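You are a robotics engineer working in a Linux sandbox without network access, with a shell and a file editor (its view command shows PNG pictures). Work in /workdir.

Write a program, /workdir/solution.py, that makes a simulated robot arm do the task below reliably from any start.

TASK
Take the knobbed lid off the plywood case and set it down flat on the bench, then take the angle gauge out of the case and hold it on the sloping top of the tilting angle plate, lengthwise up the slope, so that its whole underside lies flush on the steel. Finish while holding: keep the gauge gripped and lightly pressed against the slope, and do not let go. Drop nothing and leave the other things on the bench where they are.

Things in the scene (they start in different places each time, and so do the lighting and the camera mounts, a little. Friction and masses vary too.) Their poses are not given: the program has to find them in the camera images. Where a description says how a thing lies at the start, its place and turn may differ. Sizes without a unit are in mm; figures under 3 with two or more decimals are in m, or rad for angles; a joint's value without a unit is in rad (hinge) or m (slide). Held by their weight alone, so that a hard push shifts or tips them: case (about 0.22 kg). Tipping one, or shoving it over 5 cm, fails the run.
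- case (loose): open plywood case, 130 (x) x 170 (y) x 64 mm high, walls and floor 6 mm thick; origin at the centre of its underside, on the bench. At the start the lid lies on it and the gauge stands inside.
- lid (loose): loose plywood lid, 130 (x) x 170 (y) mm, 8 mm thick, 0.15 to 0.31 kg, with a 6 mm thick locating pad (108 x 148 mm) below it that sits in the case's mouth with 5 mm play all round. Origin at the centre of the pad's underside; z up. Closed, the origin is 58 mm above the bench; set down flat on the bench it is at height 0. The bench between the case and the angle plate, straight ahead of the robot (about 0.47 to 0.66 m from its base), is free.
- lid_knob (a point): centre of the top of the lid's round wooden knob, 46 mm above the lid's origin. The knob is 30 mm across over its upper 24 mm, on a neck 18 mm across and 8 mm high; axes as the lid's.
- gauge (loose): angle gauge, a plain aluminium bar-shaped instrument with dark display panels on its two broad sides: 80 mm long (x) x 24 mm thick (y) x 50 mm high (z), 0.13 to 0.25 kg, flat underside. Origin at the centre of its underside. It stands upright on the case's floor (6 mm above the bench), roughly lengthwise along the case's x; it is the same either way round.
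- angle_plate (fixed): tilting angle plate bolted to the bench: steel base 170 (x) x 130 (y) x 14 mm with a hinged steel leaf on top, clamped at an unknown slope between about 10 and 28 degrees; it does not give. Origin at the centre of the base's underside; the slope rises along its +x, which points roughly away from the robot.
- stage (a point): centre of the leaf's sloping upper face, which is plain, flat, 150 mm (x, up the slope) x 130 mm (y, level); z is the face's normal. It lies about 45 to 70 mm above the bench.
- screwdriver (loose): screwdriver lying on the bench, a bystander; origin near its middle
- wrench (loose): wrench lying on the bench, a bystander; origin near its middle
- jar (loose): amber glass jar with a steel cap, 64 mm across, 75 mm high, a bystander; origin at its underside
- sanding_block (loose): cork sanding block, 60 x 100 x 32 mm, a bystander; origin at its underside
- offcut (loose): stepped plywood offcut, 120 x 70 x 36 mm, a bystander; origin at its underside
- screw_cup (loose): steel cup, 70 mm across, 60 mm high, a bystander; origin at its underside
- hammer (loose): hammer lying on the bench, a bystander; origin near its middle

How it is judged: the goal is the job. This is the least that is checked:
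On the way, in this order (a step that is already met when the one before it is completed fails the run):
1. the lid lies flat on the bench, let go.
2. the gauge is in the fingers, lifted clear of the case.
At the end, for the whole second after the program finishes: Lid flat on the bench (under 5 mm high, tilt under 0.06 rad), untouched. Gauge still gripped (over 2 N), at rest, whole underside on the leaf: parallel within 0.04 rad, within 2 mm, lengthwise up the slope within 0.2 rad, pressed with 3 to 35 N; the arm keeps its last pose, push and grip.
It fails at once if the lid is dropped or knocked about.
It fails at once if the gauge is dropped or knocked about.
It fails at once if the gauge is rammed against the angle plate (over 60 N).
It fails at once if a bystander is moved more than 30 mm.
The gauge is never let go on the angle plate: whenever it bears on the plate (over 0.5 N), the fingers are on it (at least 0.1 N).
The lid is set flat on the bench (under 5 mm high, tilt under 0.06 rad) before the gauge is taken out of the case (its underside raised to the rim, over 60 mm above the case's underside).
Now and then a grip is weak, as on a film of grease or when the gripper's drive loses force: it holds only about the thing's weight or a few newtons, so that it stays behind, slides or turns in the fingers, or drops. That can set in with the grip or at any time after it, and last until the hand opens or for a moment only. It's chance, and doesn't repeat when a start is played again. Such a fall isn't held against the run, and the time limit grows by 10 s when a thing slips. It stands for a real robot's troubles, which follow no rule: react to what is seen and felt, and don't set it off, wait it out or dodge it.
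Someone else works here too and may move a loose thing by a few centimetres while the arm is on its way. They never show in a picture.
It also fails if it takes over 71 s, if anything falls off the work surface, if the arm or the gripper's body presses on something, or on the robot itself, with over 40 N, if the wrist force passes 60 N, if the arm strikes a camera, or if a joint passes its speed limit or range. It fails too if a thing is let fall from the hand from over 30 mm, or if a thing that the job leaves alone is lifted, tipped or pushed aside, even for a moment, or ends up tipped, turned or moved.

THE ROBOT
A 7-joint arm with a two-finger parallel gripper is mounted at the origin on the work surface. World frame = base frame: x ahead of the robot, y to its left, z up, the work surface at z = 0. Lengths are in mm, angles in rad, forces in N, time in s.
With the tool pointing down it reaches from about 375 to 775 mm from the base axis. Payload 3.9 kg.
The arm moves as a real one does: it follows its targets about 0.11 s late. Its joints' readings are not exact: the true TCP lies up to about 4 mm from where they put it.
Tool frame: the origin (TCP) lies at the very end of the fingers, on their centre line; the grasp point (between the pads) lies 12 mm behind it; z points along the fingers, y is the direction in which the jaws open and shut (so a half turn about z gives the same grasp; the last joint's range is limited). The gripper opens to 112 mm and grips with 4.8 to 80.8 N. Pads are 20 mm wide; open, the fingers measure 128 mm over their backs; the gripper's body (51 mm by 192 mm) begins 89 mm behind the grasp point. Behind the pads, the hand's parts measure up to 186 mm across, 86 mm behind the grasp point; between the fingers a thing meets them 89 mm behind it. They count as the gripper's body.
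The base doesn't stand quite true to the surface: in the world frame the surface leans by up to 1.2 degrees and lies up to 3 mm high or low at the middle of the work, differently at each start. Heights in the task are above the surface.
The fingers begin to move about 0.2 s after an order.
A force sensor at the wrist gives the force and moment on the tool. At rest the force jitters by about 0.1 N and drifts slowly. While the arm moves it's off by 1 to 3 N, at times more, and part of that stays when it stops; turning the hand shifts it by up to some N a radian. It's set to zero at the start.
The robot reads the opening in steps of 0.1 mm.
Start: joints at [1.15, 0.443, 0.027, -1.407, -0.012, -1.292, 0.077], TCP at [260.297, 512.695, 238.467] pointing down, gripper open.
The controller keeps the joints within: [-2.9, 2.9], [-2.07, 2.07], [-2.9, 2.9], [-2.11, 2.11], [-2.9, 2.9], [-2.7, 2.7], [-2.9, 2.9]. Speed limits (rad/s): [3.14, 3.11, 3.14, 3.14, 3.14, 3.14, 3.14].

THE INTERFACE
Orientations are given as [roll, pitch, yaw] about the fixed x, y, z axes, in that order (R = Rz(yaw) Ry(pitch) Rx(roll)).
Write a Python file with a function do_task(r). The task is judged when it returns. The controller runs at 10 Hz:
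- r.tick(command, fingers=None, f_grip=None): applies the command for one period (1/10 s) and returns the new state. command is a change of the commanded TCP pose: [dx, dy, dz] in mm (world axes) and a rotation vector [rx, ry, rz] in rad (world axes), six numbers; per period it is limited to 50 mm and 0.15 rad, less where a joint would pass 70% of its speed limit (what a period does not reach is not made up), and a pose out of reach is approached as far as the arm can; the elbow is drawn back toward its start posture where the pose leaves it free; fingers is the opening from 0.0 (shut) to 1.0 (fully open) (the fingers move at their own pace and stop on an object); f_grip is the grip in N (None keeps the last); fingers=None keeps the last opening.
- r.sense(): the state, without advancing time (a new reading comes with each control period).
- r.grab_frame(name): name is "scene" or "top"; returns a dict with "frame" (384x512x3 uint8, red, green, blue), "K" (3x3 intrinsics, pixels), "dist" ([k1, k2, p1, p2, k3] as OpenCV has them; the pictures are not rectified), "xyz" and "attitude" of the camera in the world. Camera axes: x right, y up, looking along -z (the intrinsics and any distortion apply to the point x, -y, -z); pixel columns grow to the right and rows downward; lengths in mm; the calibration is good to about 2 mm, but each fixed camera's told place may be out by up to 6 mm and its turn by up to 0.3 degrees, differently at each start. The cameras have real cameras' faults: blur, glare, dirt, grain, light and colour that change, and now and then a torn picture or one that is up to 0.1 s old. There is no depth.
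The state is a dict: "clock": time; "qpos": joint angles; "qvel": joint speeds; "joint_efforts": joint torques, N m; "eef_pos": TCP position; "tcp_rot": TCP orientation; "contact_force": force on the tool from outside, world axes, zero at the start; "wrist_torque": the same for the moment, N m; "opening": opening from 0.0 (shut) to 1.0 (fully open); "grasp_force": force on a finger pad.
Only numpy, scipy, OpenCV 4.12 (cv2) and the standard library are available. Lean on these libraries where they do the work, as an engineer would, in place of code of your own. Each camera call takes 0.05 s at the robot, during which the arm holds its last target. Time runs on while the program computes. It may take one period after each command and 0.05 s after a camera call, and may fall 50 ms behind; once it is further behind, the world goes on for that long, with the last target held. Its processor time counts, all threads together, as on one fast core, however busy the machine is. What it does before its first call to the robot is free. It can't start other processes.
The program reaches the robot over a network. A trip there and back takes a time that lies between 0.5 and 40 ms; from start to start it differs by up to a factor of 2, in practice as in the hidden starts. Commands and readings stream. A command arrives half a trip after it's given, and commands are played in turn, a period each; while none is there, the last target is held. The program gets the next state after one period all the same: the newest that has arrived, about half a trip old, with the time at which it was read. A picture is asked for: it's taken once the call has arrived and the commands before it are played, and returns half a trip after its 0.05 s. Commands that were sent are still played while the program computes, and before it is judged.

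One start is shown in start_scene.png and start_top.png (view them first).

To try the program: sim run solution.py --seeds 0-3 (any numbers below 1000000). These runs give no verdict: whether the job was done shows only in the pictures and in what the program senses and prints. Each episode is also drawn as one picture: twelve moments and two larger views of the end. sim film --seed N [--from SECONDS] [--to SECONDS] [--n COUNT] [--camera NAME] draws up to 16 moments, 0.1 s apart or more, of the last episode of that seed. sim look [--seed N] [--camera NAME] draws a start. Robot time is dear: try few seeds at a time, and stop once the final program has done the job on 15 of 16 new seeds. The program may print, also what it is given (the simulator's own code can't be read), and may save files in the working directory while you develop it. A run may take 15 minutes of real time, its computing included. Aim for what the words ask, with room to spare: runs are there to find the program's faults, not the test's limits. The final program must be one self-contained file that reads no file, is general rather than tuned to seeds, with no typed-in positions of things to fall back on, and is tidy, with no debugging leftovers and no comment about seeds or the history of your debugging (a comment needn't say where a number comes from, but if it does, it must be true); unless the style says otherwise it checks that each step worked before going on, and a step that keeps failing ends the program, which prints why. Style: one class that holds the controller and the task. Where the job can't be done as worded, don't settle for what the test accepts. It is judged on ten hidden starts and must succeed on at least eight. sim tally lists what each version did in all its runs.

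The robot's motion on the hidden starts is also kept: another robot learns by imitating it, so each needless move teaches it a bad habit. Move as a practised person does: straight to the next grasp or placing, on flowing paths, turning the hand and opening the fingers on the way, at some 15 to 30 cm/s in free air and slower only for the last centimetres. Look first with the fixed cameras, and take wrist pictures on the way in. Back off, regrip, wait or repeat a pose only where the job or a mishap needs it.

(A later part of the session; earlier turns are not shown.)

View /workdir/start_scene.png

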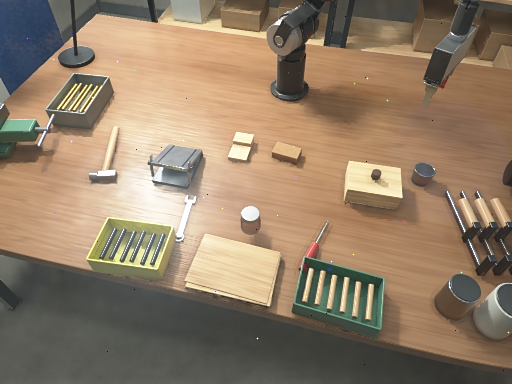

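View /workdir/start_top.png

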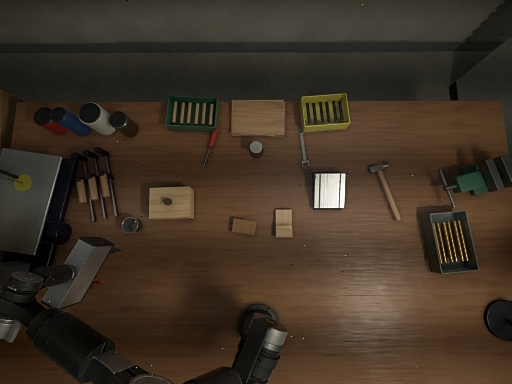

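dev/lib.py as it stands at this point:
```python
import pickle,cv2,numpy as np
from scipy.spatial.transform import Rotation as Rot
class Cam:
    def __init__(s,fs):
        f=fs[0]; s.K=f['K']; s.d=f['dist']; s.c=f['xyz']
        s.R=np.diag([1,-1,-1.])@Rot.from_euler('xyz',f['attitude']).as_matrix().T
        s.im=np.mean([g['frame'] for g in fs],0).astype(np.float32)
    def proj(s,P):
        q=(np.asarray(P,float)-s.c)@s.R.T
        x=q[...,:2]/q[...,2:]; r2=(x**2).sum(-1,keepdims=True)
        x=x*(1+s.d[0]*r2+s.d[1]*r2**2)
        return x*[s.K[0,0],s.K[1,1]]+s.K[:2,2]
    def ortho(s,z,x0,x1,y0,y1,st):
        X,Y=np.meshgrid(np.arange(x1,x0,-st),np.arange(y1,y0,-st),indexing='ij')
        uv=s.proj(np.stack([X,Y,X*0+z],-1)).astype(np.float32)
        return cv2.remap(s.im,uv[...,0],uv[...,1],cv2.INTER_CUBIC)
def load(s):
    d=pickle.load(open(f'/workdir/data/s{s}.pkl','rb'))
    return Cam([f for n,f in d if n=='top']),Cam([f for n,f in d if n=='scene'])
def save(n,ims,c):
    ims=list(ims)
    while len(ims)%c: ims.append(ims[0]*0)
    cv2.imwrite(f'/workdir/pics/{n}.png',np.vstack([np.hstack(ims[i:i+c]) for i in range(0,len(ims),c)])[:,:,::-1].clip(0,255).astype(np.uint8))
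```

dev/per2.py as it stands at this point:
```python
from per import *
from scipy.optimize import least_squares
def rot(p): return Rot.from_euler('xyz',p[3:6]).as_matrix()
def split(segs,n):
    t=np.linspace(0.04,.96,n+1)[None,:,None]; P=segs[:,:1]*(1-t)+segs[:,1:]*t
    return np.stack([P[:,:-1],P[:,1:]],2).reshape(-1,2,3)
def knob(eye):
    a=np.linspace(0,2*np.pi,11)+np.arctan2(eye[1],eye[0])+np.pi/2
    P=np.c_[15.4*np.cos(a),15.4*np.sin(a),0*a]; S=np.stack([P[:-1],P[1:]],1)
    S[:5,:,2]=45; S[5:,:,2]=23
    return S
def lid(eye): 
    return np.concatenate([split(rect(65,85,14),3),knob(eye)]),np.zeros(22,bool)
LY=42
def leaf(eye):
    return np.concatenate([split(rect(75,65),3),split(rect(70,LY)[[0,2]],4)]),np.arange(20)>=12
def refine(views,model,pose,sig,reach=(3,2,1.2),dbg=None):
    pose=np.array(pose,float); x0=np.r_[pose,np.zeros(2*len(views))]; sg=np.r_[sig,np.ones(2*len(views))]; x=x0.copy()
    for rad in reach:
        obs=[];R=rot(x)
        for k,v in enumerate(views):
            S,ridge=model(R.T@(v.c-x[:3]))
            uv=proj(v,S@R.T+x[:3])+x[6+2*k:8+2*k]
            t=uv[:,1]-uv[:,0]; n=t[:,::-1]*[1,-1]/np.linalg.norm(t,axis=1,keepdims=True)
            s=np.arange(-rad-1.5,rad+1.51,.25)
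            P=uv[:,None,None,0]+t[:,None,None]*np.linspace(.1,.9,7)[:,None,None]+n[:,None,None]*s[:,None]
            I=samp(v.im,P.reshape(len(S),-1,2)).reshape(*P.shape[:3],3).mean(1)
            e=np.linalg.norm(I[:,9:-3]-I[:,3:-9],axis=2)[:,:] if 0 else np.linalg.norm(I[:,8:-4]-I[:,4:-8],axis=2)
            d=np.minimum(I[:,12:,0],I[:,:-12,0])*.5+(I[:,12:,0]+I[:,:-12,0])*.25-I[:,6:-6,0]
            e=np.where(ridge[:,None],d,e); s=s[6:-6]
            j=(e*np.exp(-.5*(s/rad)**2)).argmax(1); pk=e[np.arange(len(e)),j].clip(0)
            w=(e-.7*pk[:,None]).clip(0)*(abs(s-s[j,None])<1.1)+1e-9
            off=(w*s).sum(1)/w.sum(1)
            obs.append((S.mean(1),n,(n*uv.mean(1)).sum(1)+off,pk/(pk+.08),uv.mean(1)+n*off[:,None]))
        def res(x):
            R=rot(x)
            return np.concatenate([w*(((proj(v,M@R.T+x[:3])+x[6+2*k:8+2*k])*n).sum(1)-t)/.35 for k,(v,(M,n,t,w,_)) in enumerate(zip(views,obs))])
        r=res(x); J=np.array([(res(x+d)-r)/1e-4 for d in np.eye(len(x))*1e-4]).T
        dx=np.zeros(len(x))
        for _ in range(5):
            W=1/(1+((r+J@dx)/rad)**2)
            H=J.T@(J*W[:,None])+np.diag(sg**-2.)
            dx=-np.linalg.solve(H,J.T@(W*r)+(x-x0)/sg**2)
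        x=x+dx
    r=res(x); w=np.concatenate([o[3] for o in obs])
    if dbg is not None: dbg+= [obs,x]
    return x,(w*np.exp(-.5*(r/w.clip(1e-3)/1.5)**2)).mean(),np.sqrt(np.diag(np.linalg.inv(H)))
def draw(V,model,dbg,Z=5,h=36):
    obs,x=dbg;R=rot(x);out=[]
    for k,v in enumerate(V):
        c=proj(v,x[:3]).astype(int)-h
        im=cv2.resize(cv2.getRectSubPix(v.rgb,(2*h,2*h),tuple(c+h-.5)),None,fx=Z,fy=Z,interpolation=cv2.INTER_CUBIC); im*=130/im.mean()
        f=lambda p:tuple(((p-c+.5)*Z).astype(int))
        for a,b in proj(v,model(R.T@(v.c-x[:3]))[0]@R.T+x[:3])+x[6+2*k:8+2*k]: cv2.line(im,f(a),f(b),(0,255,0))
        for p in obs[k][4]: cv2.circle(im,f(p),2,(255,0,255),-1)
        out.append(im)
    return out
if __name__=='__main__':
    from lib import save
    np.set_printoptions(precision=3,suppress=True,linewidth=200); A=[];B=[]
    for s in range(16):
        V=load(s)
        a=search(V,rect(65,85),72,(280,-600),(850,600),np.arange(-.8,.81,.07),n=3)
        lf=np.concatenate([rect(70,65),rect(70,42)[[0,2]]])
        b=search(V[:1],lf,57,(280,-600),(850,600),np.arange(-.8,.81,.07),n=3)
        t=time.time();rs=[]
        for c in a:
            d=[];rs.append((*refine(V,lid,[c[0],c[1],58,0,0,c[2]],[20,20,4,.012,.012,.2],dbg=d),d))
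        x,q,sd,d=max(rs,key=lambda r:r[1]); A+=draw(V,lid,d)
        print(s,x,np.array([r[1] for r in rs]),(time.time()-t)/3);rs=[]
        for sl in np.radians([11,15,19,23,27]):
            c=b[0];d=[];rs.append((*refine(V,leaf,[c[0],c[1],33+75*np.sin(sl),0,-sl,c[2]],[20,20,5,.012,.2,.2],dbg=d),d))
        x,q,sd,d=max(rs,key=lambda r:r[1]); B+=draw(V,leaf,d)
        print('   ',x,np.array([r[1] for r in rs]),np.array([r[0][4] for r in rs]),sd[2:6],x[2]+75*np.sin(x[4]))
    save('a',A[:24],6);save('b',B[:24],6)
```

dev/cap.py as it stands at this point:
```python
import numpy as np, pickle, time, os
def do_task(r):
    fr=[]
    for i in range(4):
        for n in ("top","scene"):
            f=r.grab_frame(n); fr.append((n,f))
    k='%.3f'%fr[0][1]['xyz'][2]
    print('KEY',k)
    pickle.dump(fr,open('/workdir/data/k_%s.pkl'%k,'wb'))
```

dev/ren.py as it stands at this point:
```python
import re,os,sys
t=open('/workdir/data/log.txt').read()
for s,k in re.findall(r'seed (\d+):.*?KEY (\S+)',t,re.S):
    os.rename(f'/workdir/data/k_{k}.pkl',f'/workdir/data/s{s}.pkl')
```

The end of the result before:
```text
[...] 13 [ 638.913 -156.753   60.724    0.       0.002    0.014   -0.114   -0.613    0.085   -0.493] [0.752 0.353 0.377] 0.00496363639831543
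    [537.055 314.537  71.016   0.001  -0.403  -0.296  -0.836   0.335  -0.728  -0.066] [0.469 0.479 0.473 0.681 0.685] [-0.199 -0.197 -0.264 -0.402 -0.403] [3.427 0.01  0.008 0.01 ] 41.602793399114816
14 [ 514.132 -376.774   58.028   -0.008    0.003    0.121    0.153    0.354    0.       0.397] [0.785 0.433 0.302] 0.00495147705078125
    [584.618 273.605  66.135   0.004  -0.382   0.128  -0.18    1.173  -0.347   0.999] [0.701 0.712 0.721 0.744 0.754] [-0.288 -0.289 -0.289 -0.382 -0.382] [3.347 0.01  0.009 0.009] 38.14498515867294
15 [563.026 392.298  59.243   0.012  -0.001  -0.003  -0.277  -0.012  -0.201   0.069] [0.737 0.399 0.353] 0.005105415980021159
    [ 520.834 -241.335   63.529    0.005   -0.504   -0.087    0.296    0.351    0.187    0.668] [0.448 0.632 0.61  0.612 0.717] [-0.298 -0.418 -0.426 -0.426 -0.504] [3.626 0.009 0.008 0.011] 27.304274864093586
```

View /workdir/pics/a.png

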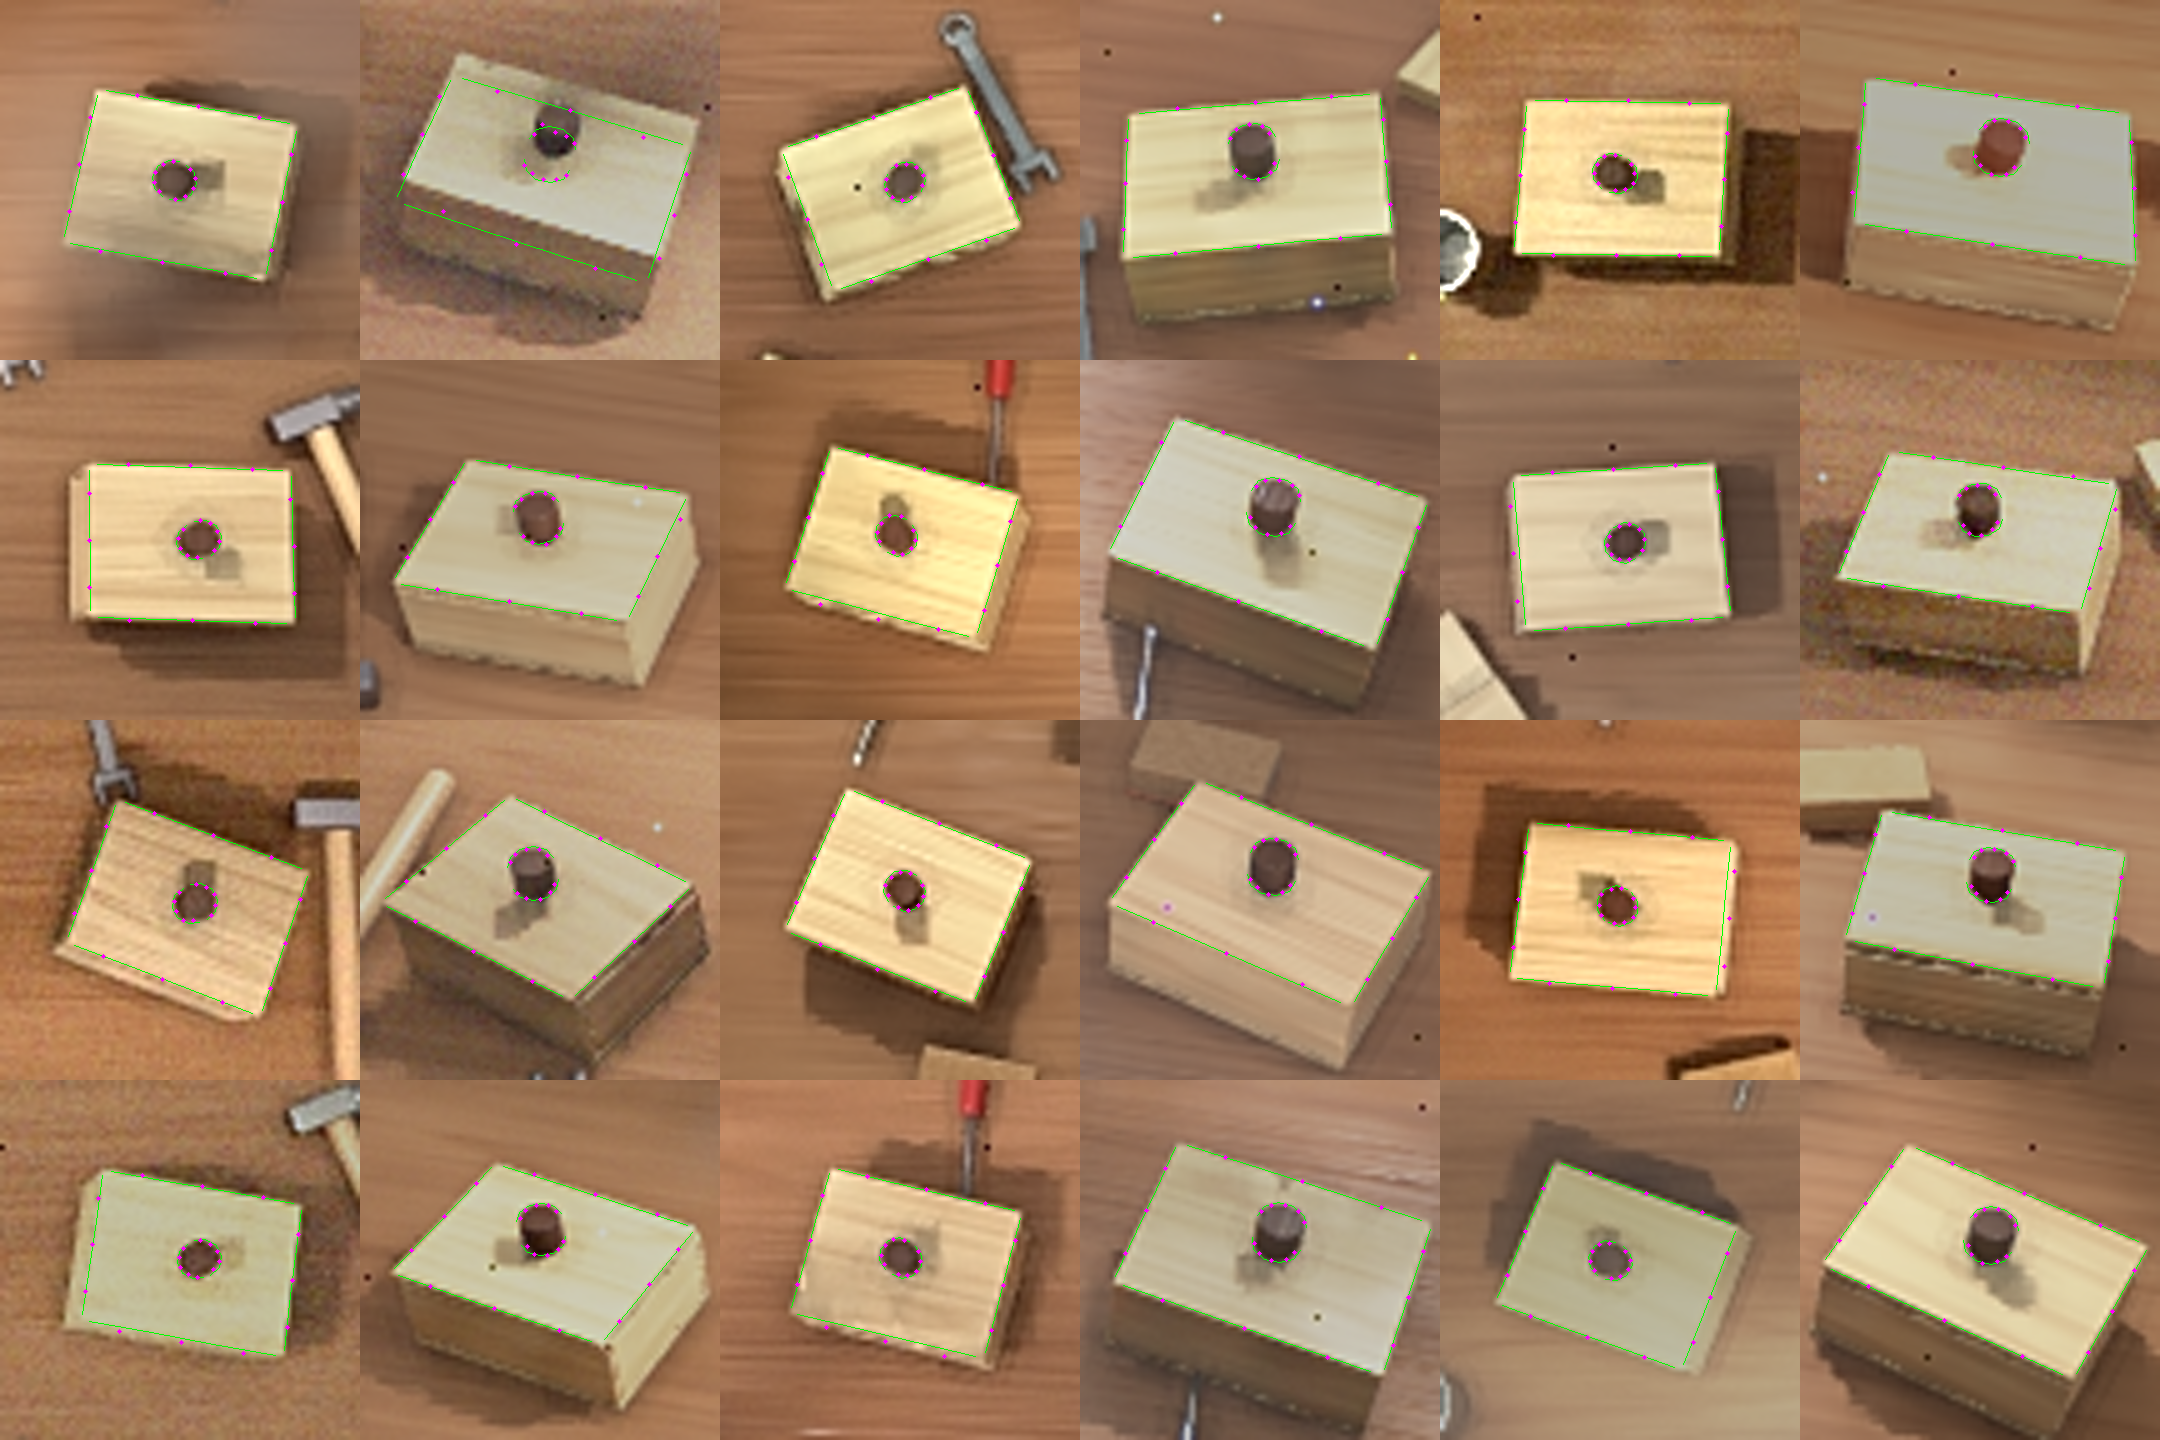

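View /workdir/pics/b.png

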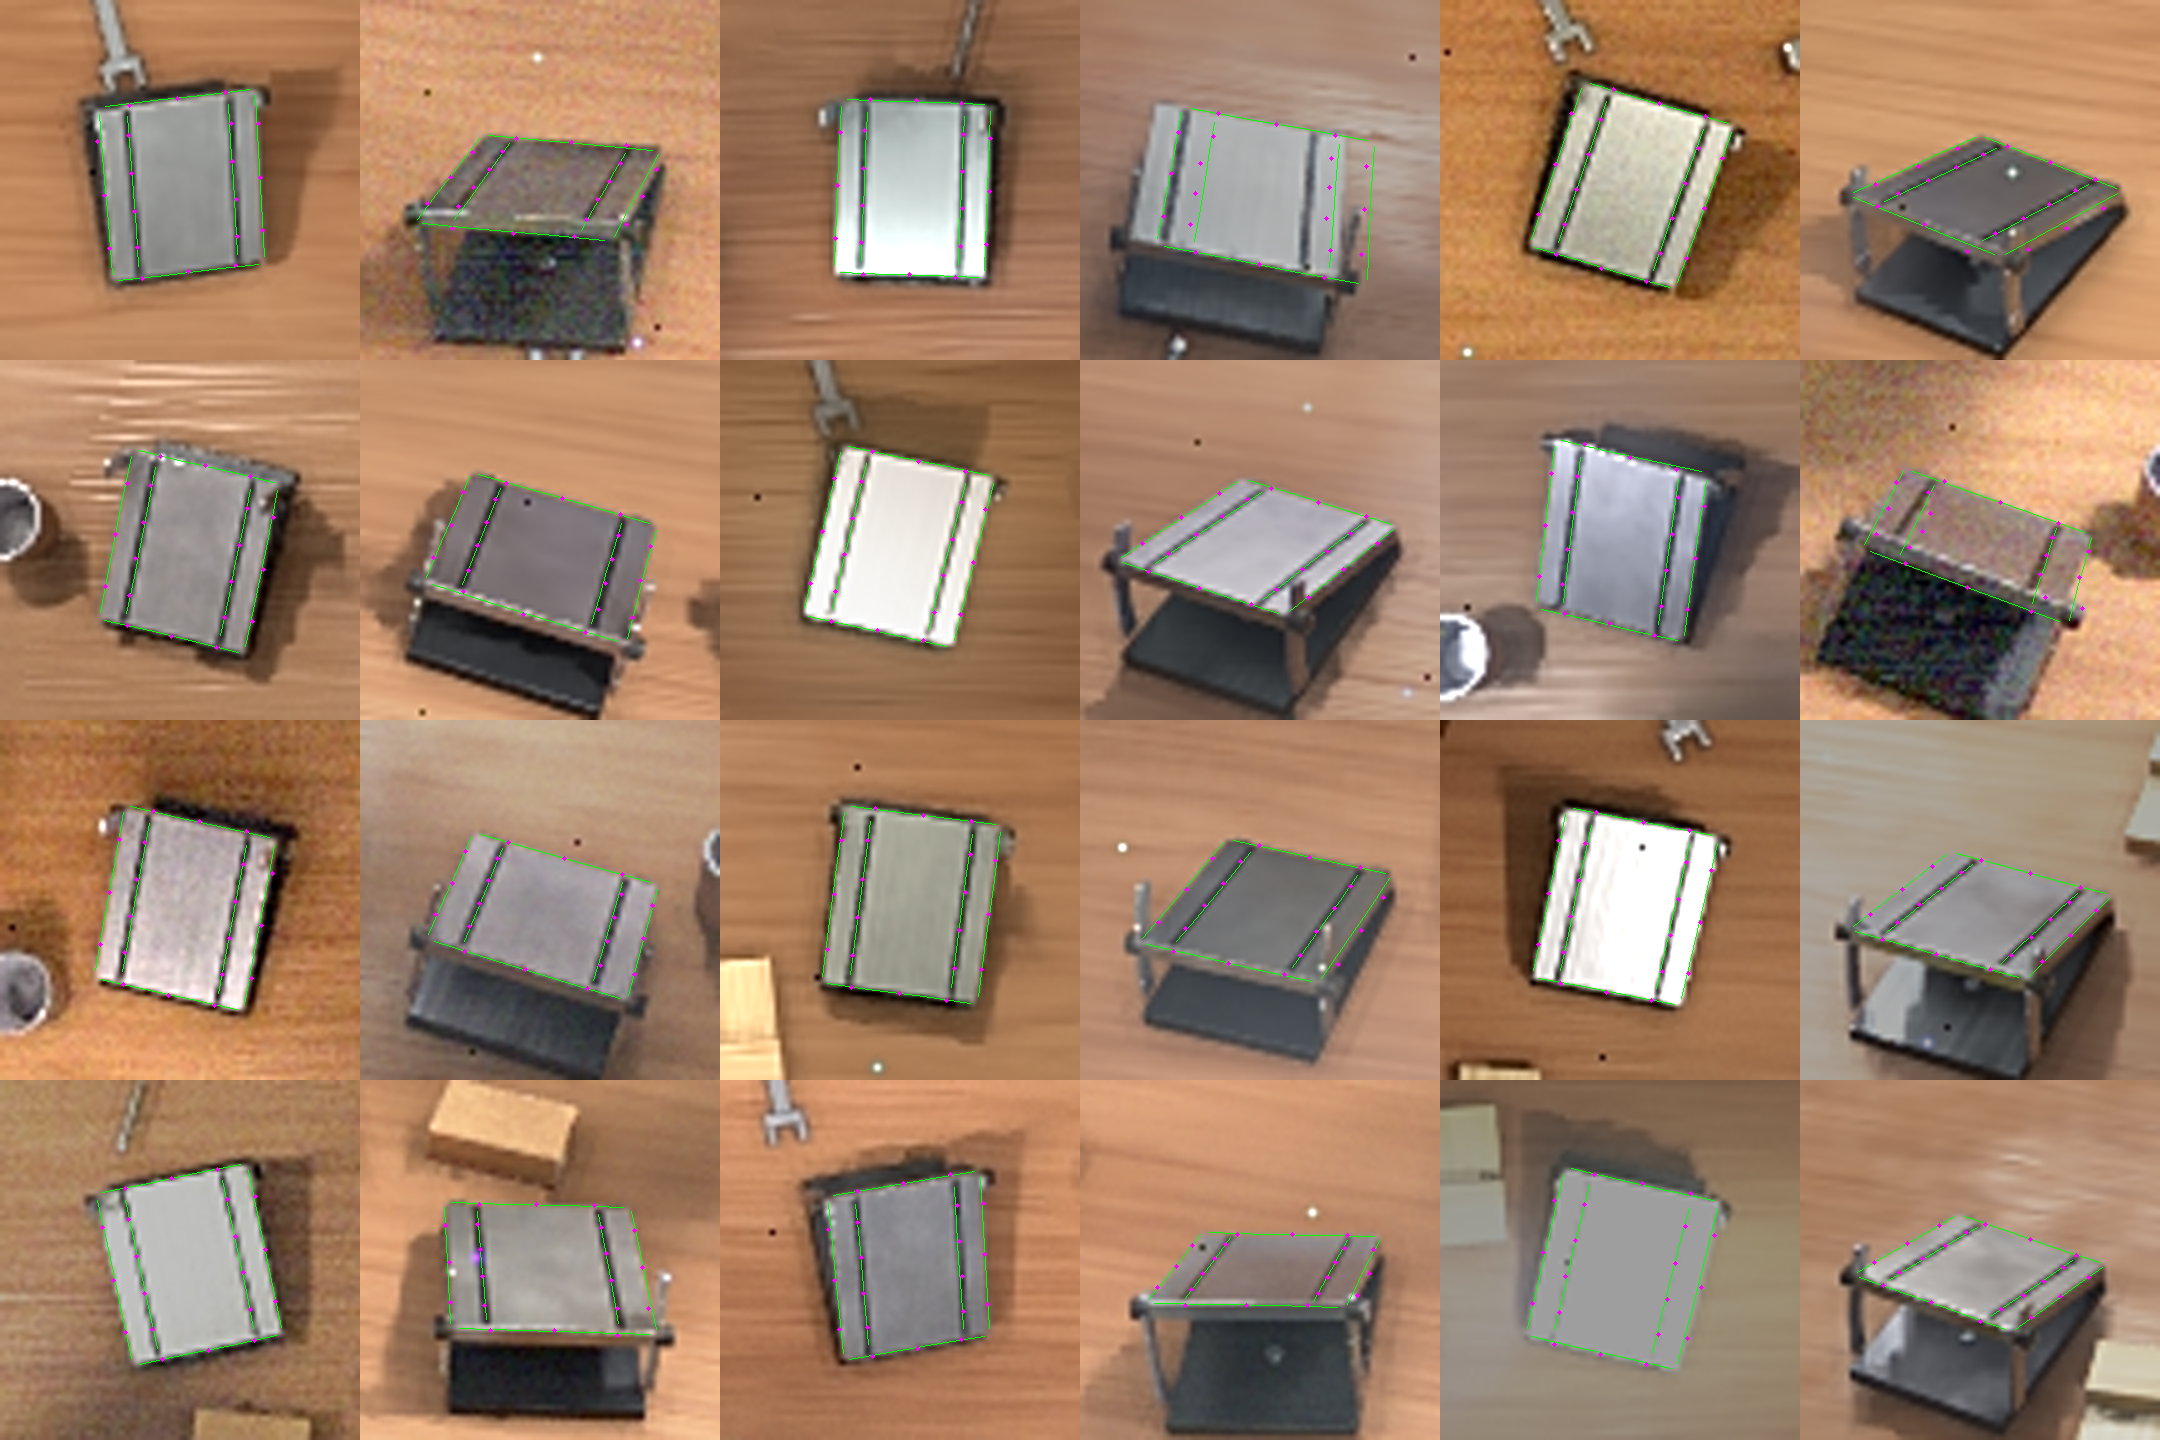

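```bash
cd /workdir/dev; python - <<'E'
s=open('per2.py').read()
s=s.replace("""            j=(e*np.exp""","""            if rad>4:
                D=grid((-rad+1,-rad+1),(rad-.9,rad-.9),.5).reshape(-1,2); e=e.clip(0); e=e/(e+.15)
                sc=e[np.arange(len(e)),np.rint((D@n.T+rad)*4).astype(int).clip(0,len(s)-1)].mean(1)
                x[6+2*k:8+2*k]+=D[(sc-.002*(D**2).sum(1)).argmax()]; continue
            j=(e*np.exp""").replace("""        def res(x):""","""        if rad>4: continue
        def res(x):""").replace("reach=(3,2,1.2)","reach=(7,2,1.5,1.2)")
s=s.replace("""    return np.concatenate([split(rect(75,65),3),split(rect(70,LY)[[0,2]],4)]),np.arange(20)>=12""",
"""    e=split(rect(75,65),4)
    if eye[0]>300: e=np.concatenate([e,split(rect(75,65,-TH)[[3]],4)])
    return np.concatenate([split(rect(70,LY)[[0,2]],4),e]),np.arange(8+len(e))<8""").replace("LY=42","LY=42;TH=12").replace("eye[0]>300","eye[2]<950 and eye[0]>900").replace("33+75","37+75").replace("A[:24],6","A,8").replace("B[:24],6","B,8")
open('per2.py','w').write(s)
E
cat > cal.py <<'E'
import per2
from per2 import *
D=[]
for s in range(16):
    V=load(s);lf=np.concatenate([rect(70,65),rect(70,42)[[0,2]]])
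    D.append((V,search(V[:1],lf,57,(280,-600),(850,600),np.arange(-.8,.81,.07),n=1)[0]))
for ly,th in [(42,8),(42,10),(42,12),(42,14),(42,16),(41,12),(43,12),(44,12),(45,12)]:
    per2.LY=ly;per2.TH=th
    print(ly,th,np.mean([max(refine(V,leaf,[c[0],c[1],37+75*np.sin(sl),0,-sl,c[2]],[20,20,5,.012,.2,.2])[1] for sl in np.radians([11,15,19,23,27])) for V,c in D]))
E
python cal.py; python per2.py
```

View /workdir/pics/b.png

```text
42 8 0.7320200261822912
42 10 0.7511732406258012
42 12 0.7465143249149728
42 14 0.7290503082266481
42 16 0.7115944409820449
41 12 0.6961131609601577
43 12 0.7647068099001852
44 12 0.7346702185540515
45 12 0.6788116623987587
0 [494.5   251.945  65.828   0.006   0.006  -0.178   0.206  -1.312   0.42   -1.92 ] [0.743 0.743 0.583] 0.007530689239501953
    [ 578.872 -253.516   78.515    0.002   -0.475    0.135    0.272   -0.404    0.317   -0.242] [0.502 0.551 0.662 0.666 0.733] [-0.194 -0.278 -0.398 -0.4   -0.475] [3.307 0.009 0.007 0.009] 44.19477861303105
1 [ 594.754 -213.298   56.789   -0.002    0.011    0.315   -1.339    1.585   -1.199    0.568] [0.757 0.757 0.584] 0.007256825764973958
    [552.84  254.032  48.678   0.002  -0.164  -0.057  -1.35    1.064  -1.321   1.192] [0.786 0.727 0.736 0.626 0.629] [-0.164 -0.24  -0.243 -0.352 -0.358] [3.218 0.01  0.009 0.007] 36.446722143831046
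2 [536.41  363.884  63.046   0.014   0.002  -0.001   0.569  -0.682   0.522  -0.844] [0.776 0.776 0.334] 0.0066297054290771484
    [ 489.291 -332.63    68.056    0.008   -0.386   -0.268    1.404    0.533    1.077    1.784] [0.578 0.692 0.732 0.738 0.743] [-0.263 -0.367 -0.384 -0.384 -0.386] [3.38  0.008 0.008 0.009] 39.827377501405834
3 [ 523.302 -371.301   55.043   -0.001   -0.007   -0.01     0.565    0.233    0.501    0.958] [0.76  0.415 0.761] 0.006447156270345052
    [474.733 350.836  51.74    0.007  -0.233  -0.206   0.319   0.728   0.127   0.82 ] [0.763 0.75  0.674 0.653 0.597] [-0.233 -0.237 -0.296 -0.324 -0.377] [3.361 0.009 0.008 0.007] 34.394390076369206
4 [603.67  279.861  62.148  -0.005   0.012  -0.243  -0.143  -0.456  -0.128  -1.111] [0.746 0.746 0.746] 0.0062558650970458984
    [ 560.827 -283.297   68.436   -0.008   -0.327   -0.2     -0.925    0.117   -0.774   -0.528] [0.833 0.836 0.837 0.837 0.834] [-0.326 -0.326 -0.327 -0.327 -0.33 ] [3.302 0.008 0.008 0.008] 44.331975292534295
5 [ 501.833 -187.354   58.349    0.001    0.003    0.053   -0.81     0.691   -0.814    0.12 ] [0.701 0.324 0.701] 0.006443421045939128
    [515.146 355.012  76.658   0.006  -0.474  -0.279  -0.446   0.137  -0.513  -0.045] [0.512 0.529 0.654 0.662 0.764] [-0.217 -0.263 -0.398 -0.403 -0.474] [3.199 0.009 0.007 0.008] 42.39745630222534
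6 [ 539.006 -353.645   57.664   -0.006    0.01    -0.36    -0.037    0.583   -0.124    0.429] [0.765 0.764 0.764] 0.006484111150105794
    [485.151 343.356  59.452   0.005  -0.237  -0.208   0.248   0.626   0.042   0.676] [0.771 0.778 0.69  0.698 0.694] [-0.236 -0.237 -0.31  -0.312 -0.322] [3.266 0.009 0.008 0.007] 41.84933069465211
7 [535.681 168.092  62.546   0.009  -0.     -0.347   0.967  -0.778   0.928  -0.689] [0.784 0.784 0.48 ] 0.006381114323933919
    [ 482.921 -197.818   56.827    0.003   -0.24    -0.103    1.038   -0.199    1.       0.1  ] [0.656 0.73  0.724 0.723 0.716] [-0.181 -0.24  -0.245 -0.247 -0.262] [3.322 0.009 0.009 0.008] 39.02029925470438
8 [500.472 178.298  56.923  -0.001   0.008  -0.062   0.119   0.958  -0.095   0.888] [0.727 0.727 0.356] 0.006398995717366536
    [ 551.596 -174.607   66.712   -0.005   -0.362   -0.158    0.336    1.411    0.085    1.906] [0.687 0.77  0.776 0.783 0.786] [-0.286 -0.352 -0.362 -0.362 -0.362] [3.27  0.008 0.008 0.008] 40.134868990643554
9 [ 495.707 -328.776   60.421   -0.007    0.007   -0.204    0.644   -0.537    0.531   -0.426] [0.745 0.55  0.308] 0.0064775943756103516
    [540.569 171.541  58.207   0.005  -0.23    0.178   0.496  -0.063   0.328   0.137] [0.818 0.821 0.754 0.778 0.677] [-0.23  -0.23  -0.302 -0.281 -0.386] [3.185 0.009 0.008 0.007] 41.073795316666526
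10 [611.288 266.982  58.978   0.004   0.008  -0.206   1.036   0.376   0.692   0.013] [0.744 0.501 0.744] 0.006628990173339844
    [ 554.386 -297.232   70.854    0.002   -0.461    0.198    0.93     0.632    0.685    1.07 ] [0.468 0.551 0.644 0.715 0.719] [-0.27  -0.355 -0.418 -0.461 -0.461] [3.382 0.009 0.007 0.009] 37.45833336173267
11 [515.477 322.451  55.655  -0.001   0.     -0.346  -0.621   0.505  -0.411   0.718] [0.749 0.75  0.749] 0.0063343048095703125
    [ 408.216 -170.06    66.212   -0.006   -0.369   -0.224   -0.47     0.884   -0.584    1.232] [0.522 0.6   0.605 0.613 0.512] [-0.306 -0.362 -0.368 -0.369 -0.418] [3.589 0.008 0.008 0.011] 39.17104439254463
12 [ 494.756 -358.445   58.457   -0.011   -0.006   -0.207   -0.308    0.364   -0.618    0.193] [0.75  0.751 0.75 ] 0.006170590718587239
    [577.245 339.149  67.748   0.002  -0.465  -0.233  -0.391   1.251  -0.627   1.257] [0.494 0.669 0.676 0.678 0.738] [-0.247 -0.391 -0.394 -0.394 -0.465] [3.212 0.009 0.007 0.008] 34.14647327386558
13 [ 638.825 -157.215   60.601    0.       0.002    0.014   -0.217   -0.639    0.2     -0.482] [0.752 0.353 0.752] 0.00694123903910319
    [535.397 314.804  77.208   0.003  -0.472  -0.299  -0.368   0.161  -0.314   0.134] [0.475 0.474 0.65  0.658 0.723] [-0.192 -0.269 -0.4   -0.403 -0.472] [3.312 0.009 0.007 0.008] 43.09625460546132
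14 [ 514.138 -376.342   58.163   -0.007    0.003    0.121    0.242    0.361   -0.104    0.404] [0.785 0.785 0.323] 0.006174166997273763
    [585.485 273.92   66.454   0.003  -0.375   0.134  -0.097   1.365  -0.396   1.036] [0.669 0.696 0.725 0.734 0.684] [-0.285 -0.287 -0.374 -0.375 -0.462] [3.261 0.009 0.007 0.008] 39.01666853752979
15 [563.036 392.298  59.24    0.012  -0.001  -0.003  -0.277  -0.012  -0.202   0.066] [0.739 0.738 0.527] 0.006021579106648763
    [ 522.553 -240.47    66.74     0.003   -0.498   -0.086    0.382    0.705    0.18     1.025] [0.429 0.427 0.478 0.605 0.677] [-0.21  -0.251 -0.33  -0.415 -0.498] [3.568 0.008 0.007 0.01 ] 30.923277632483327
```

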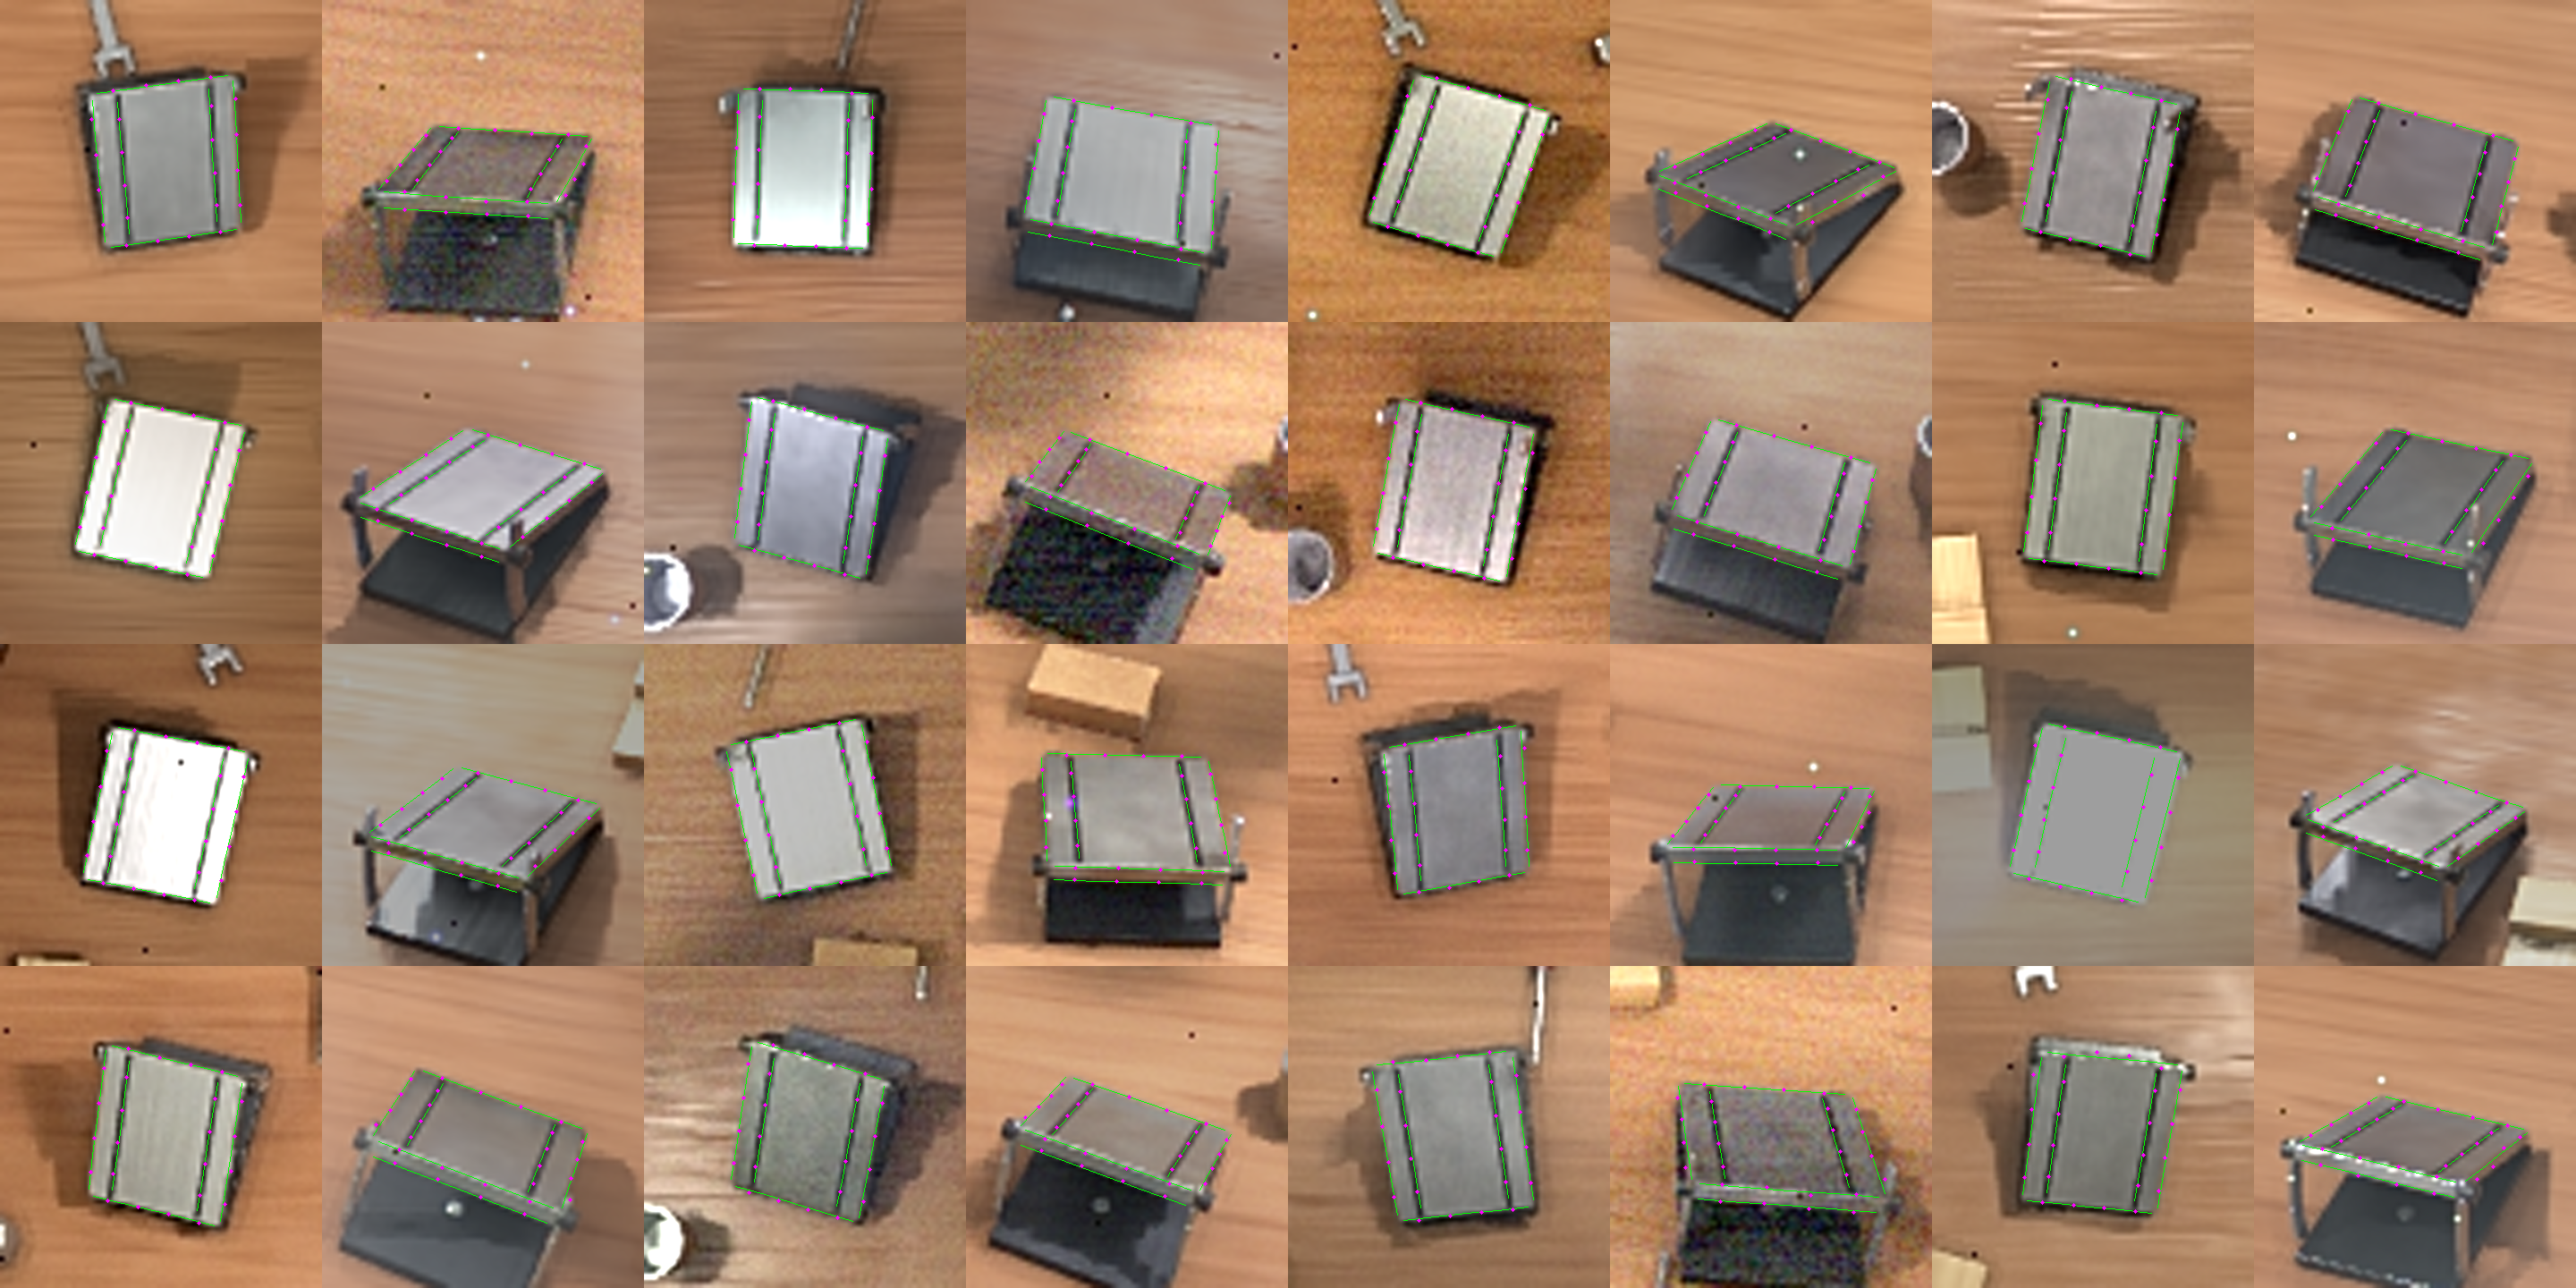

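```bash
cd /workdir; cat > dev/wrap.py <<'E'

# ---- dev logging wrapper
import pickle as _pk
class _Log:
    def __init__(s,r): s.r=r; s.S=[]; s.F=[]; s.f=1.0
    def tick(s,c,fingers=None,f_grip=None):
        st=s.r.tick(c,fingers,f_grip)
        if fingers is not None: s.f=fingers
        s.S.append(dict(st,cmd=np.array(c),fingers=s.f,f_grip=f_grip)); return st
    def sense(s): return s.r.sense()
    def grab_frame(s,n):
        f=s.r.grab_frame(n); s.F.append((n,len(s.S),f)); return f
_do=do_task
def do_task(r):
    L=_Log(r)
    try: _do(L)
    finally:
        k='%.3f'%L.F[0][2]['xyz'][2]; print('KEY',k)
        _pk.dump((L.S,L.F),open('/workdir/data/k_%s.pkl'%k,'wb'))
E
cat > dev/go.sh <<'E'
#!/bin/bash
cd /workdir; cat ${2:-solution.py} dev/wrap.py > dev/run.py; sim run dev/run.py --seeds $1 --film | tee data/log.txt
python - <<'P'
import re,os
for b in re.split(r'(?m)^(?=seed \d+:)',open('/workdir/data/log.txt').read()):
    m=re.match(r'seed (\d+):.*?KEY (\S+)',b,re.S)
    if m: os.rename(f'/workdir/data/k_{m[2]}.pkl',f'/workdir/data/r{m[1]}.pkl')
P
E
chmod +x dev/go.sh
cat > dev/free.py <<'E'
from per2 import *
from lib import save
ims=[]
for s in range(16):
    V=load(s); G=grid((330,-300),(800,300),4); t=time.time(); out=[]; ev=[]
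    for v in V:
        o=cv2.GaussianBlur(ortho(v,G,12),(0,0),1)
        bench=np.median(o[30:85,50:100].reshape(-1,3),0)
        d=o-bench
        hue=np.linalg.norm(d[...,1:],axis=2)
        e=np.sqrt((cv2.Sobel(o,-1,0,1,scale=1/8)**2+cv2.Sobel(o,-1,1,0,scale=1/8)**2).sum(2))
        ev.append((hue,e))
    f=lambda a:cv2.resize(np.dstack([a[::-1,::-1]]*3),None,fx=1.5,fy=1.5)
    ims+=[cv2.resize(samp(V[0].rgb,proj(V[0],np.dstack([G,0*G[...,0]])))[::-1,::-1],None,fx=1.5,fy=1.5),f(np.minimum(ev[0][0],ev[1][0])*600),f(np.minimum(ev[0][1],ev[1][1])*4000),f(ev[0][1]*3000)]
save('f',ims,8)
E
cd dev; python free.py
```

View /workdir/pics/f.png

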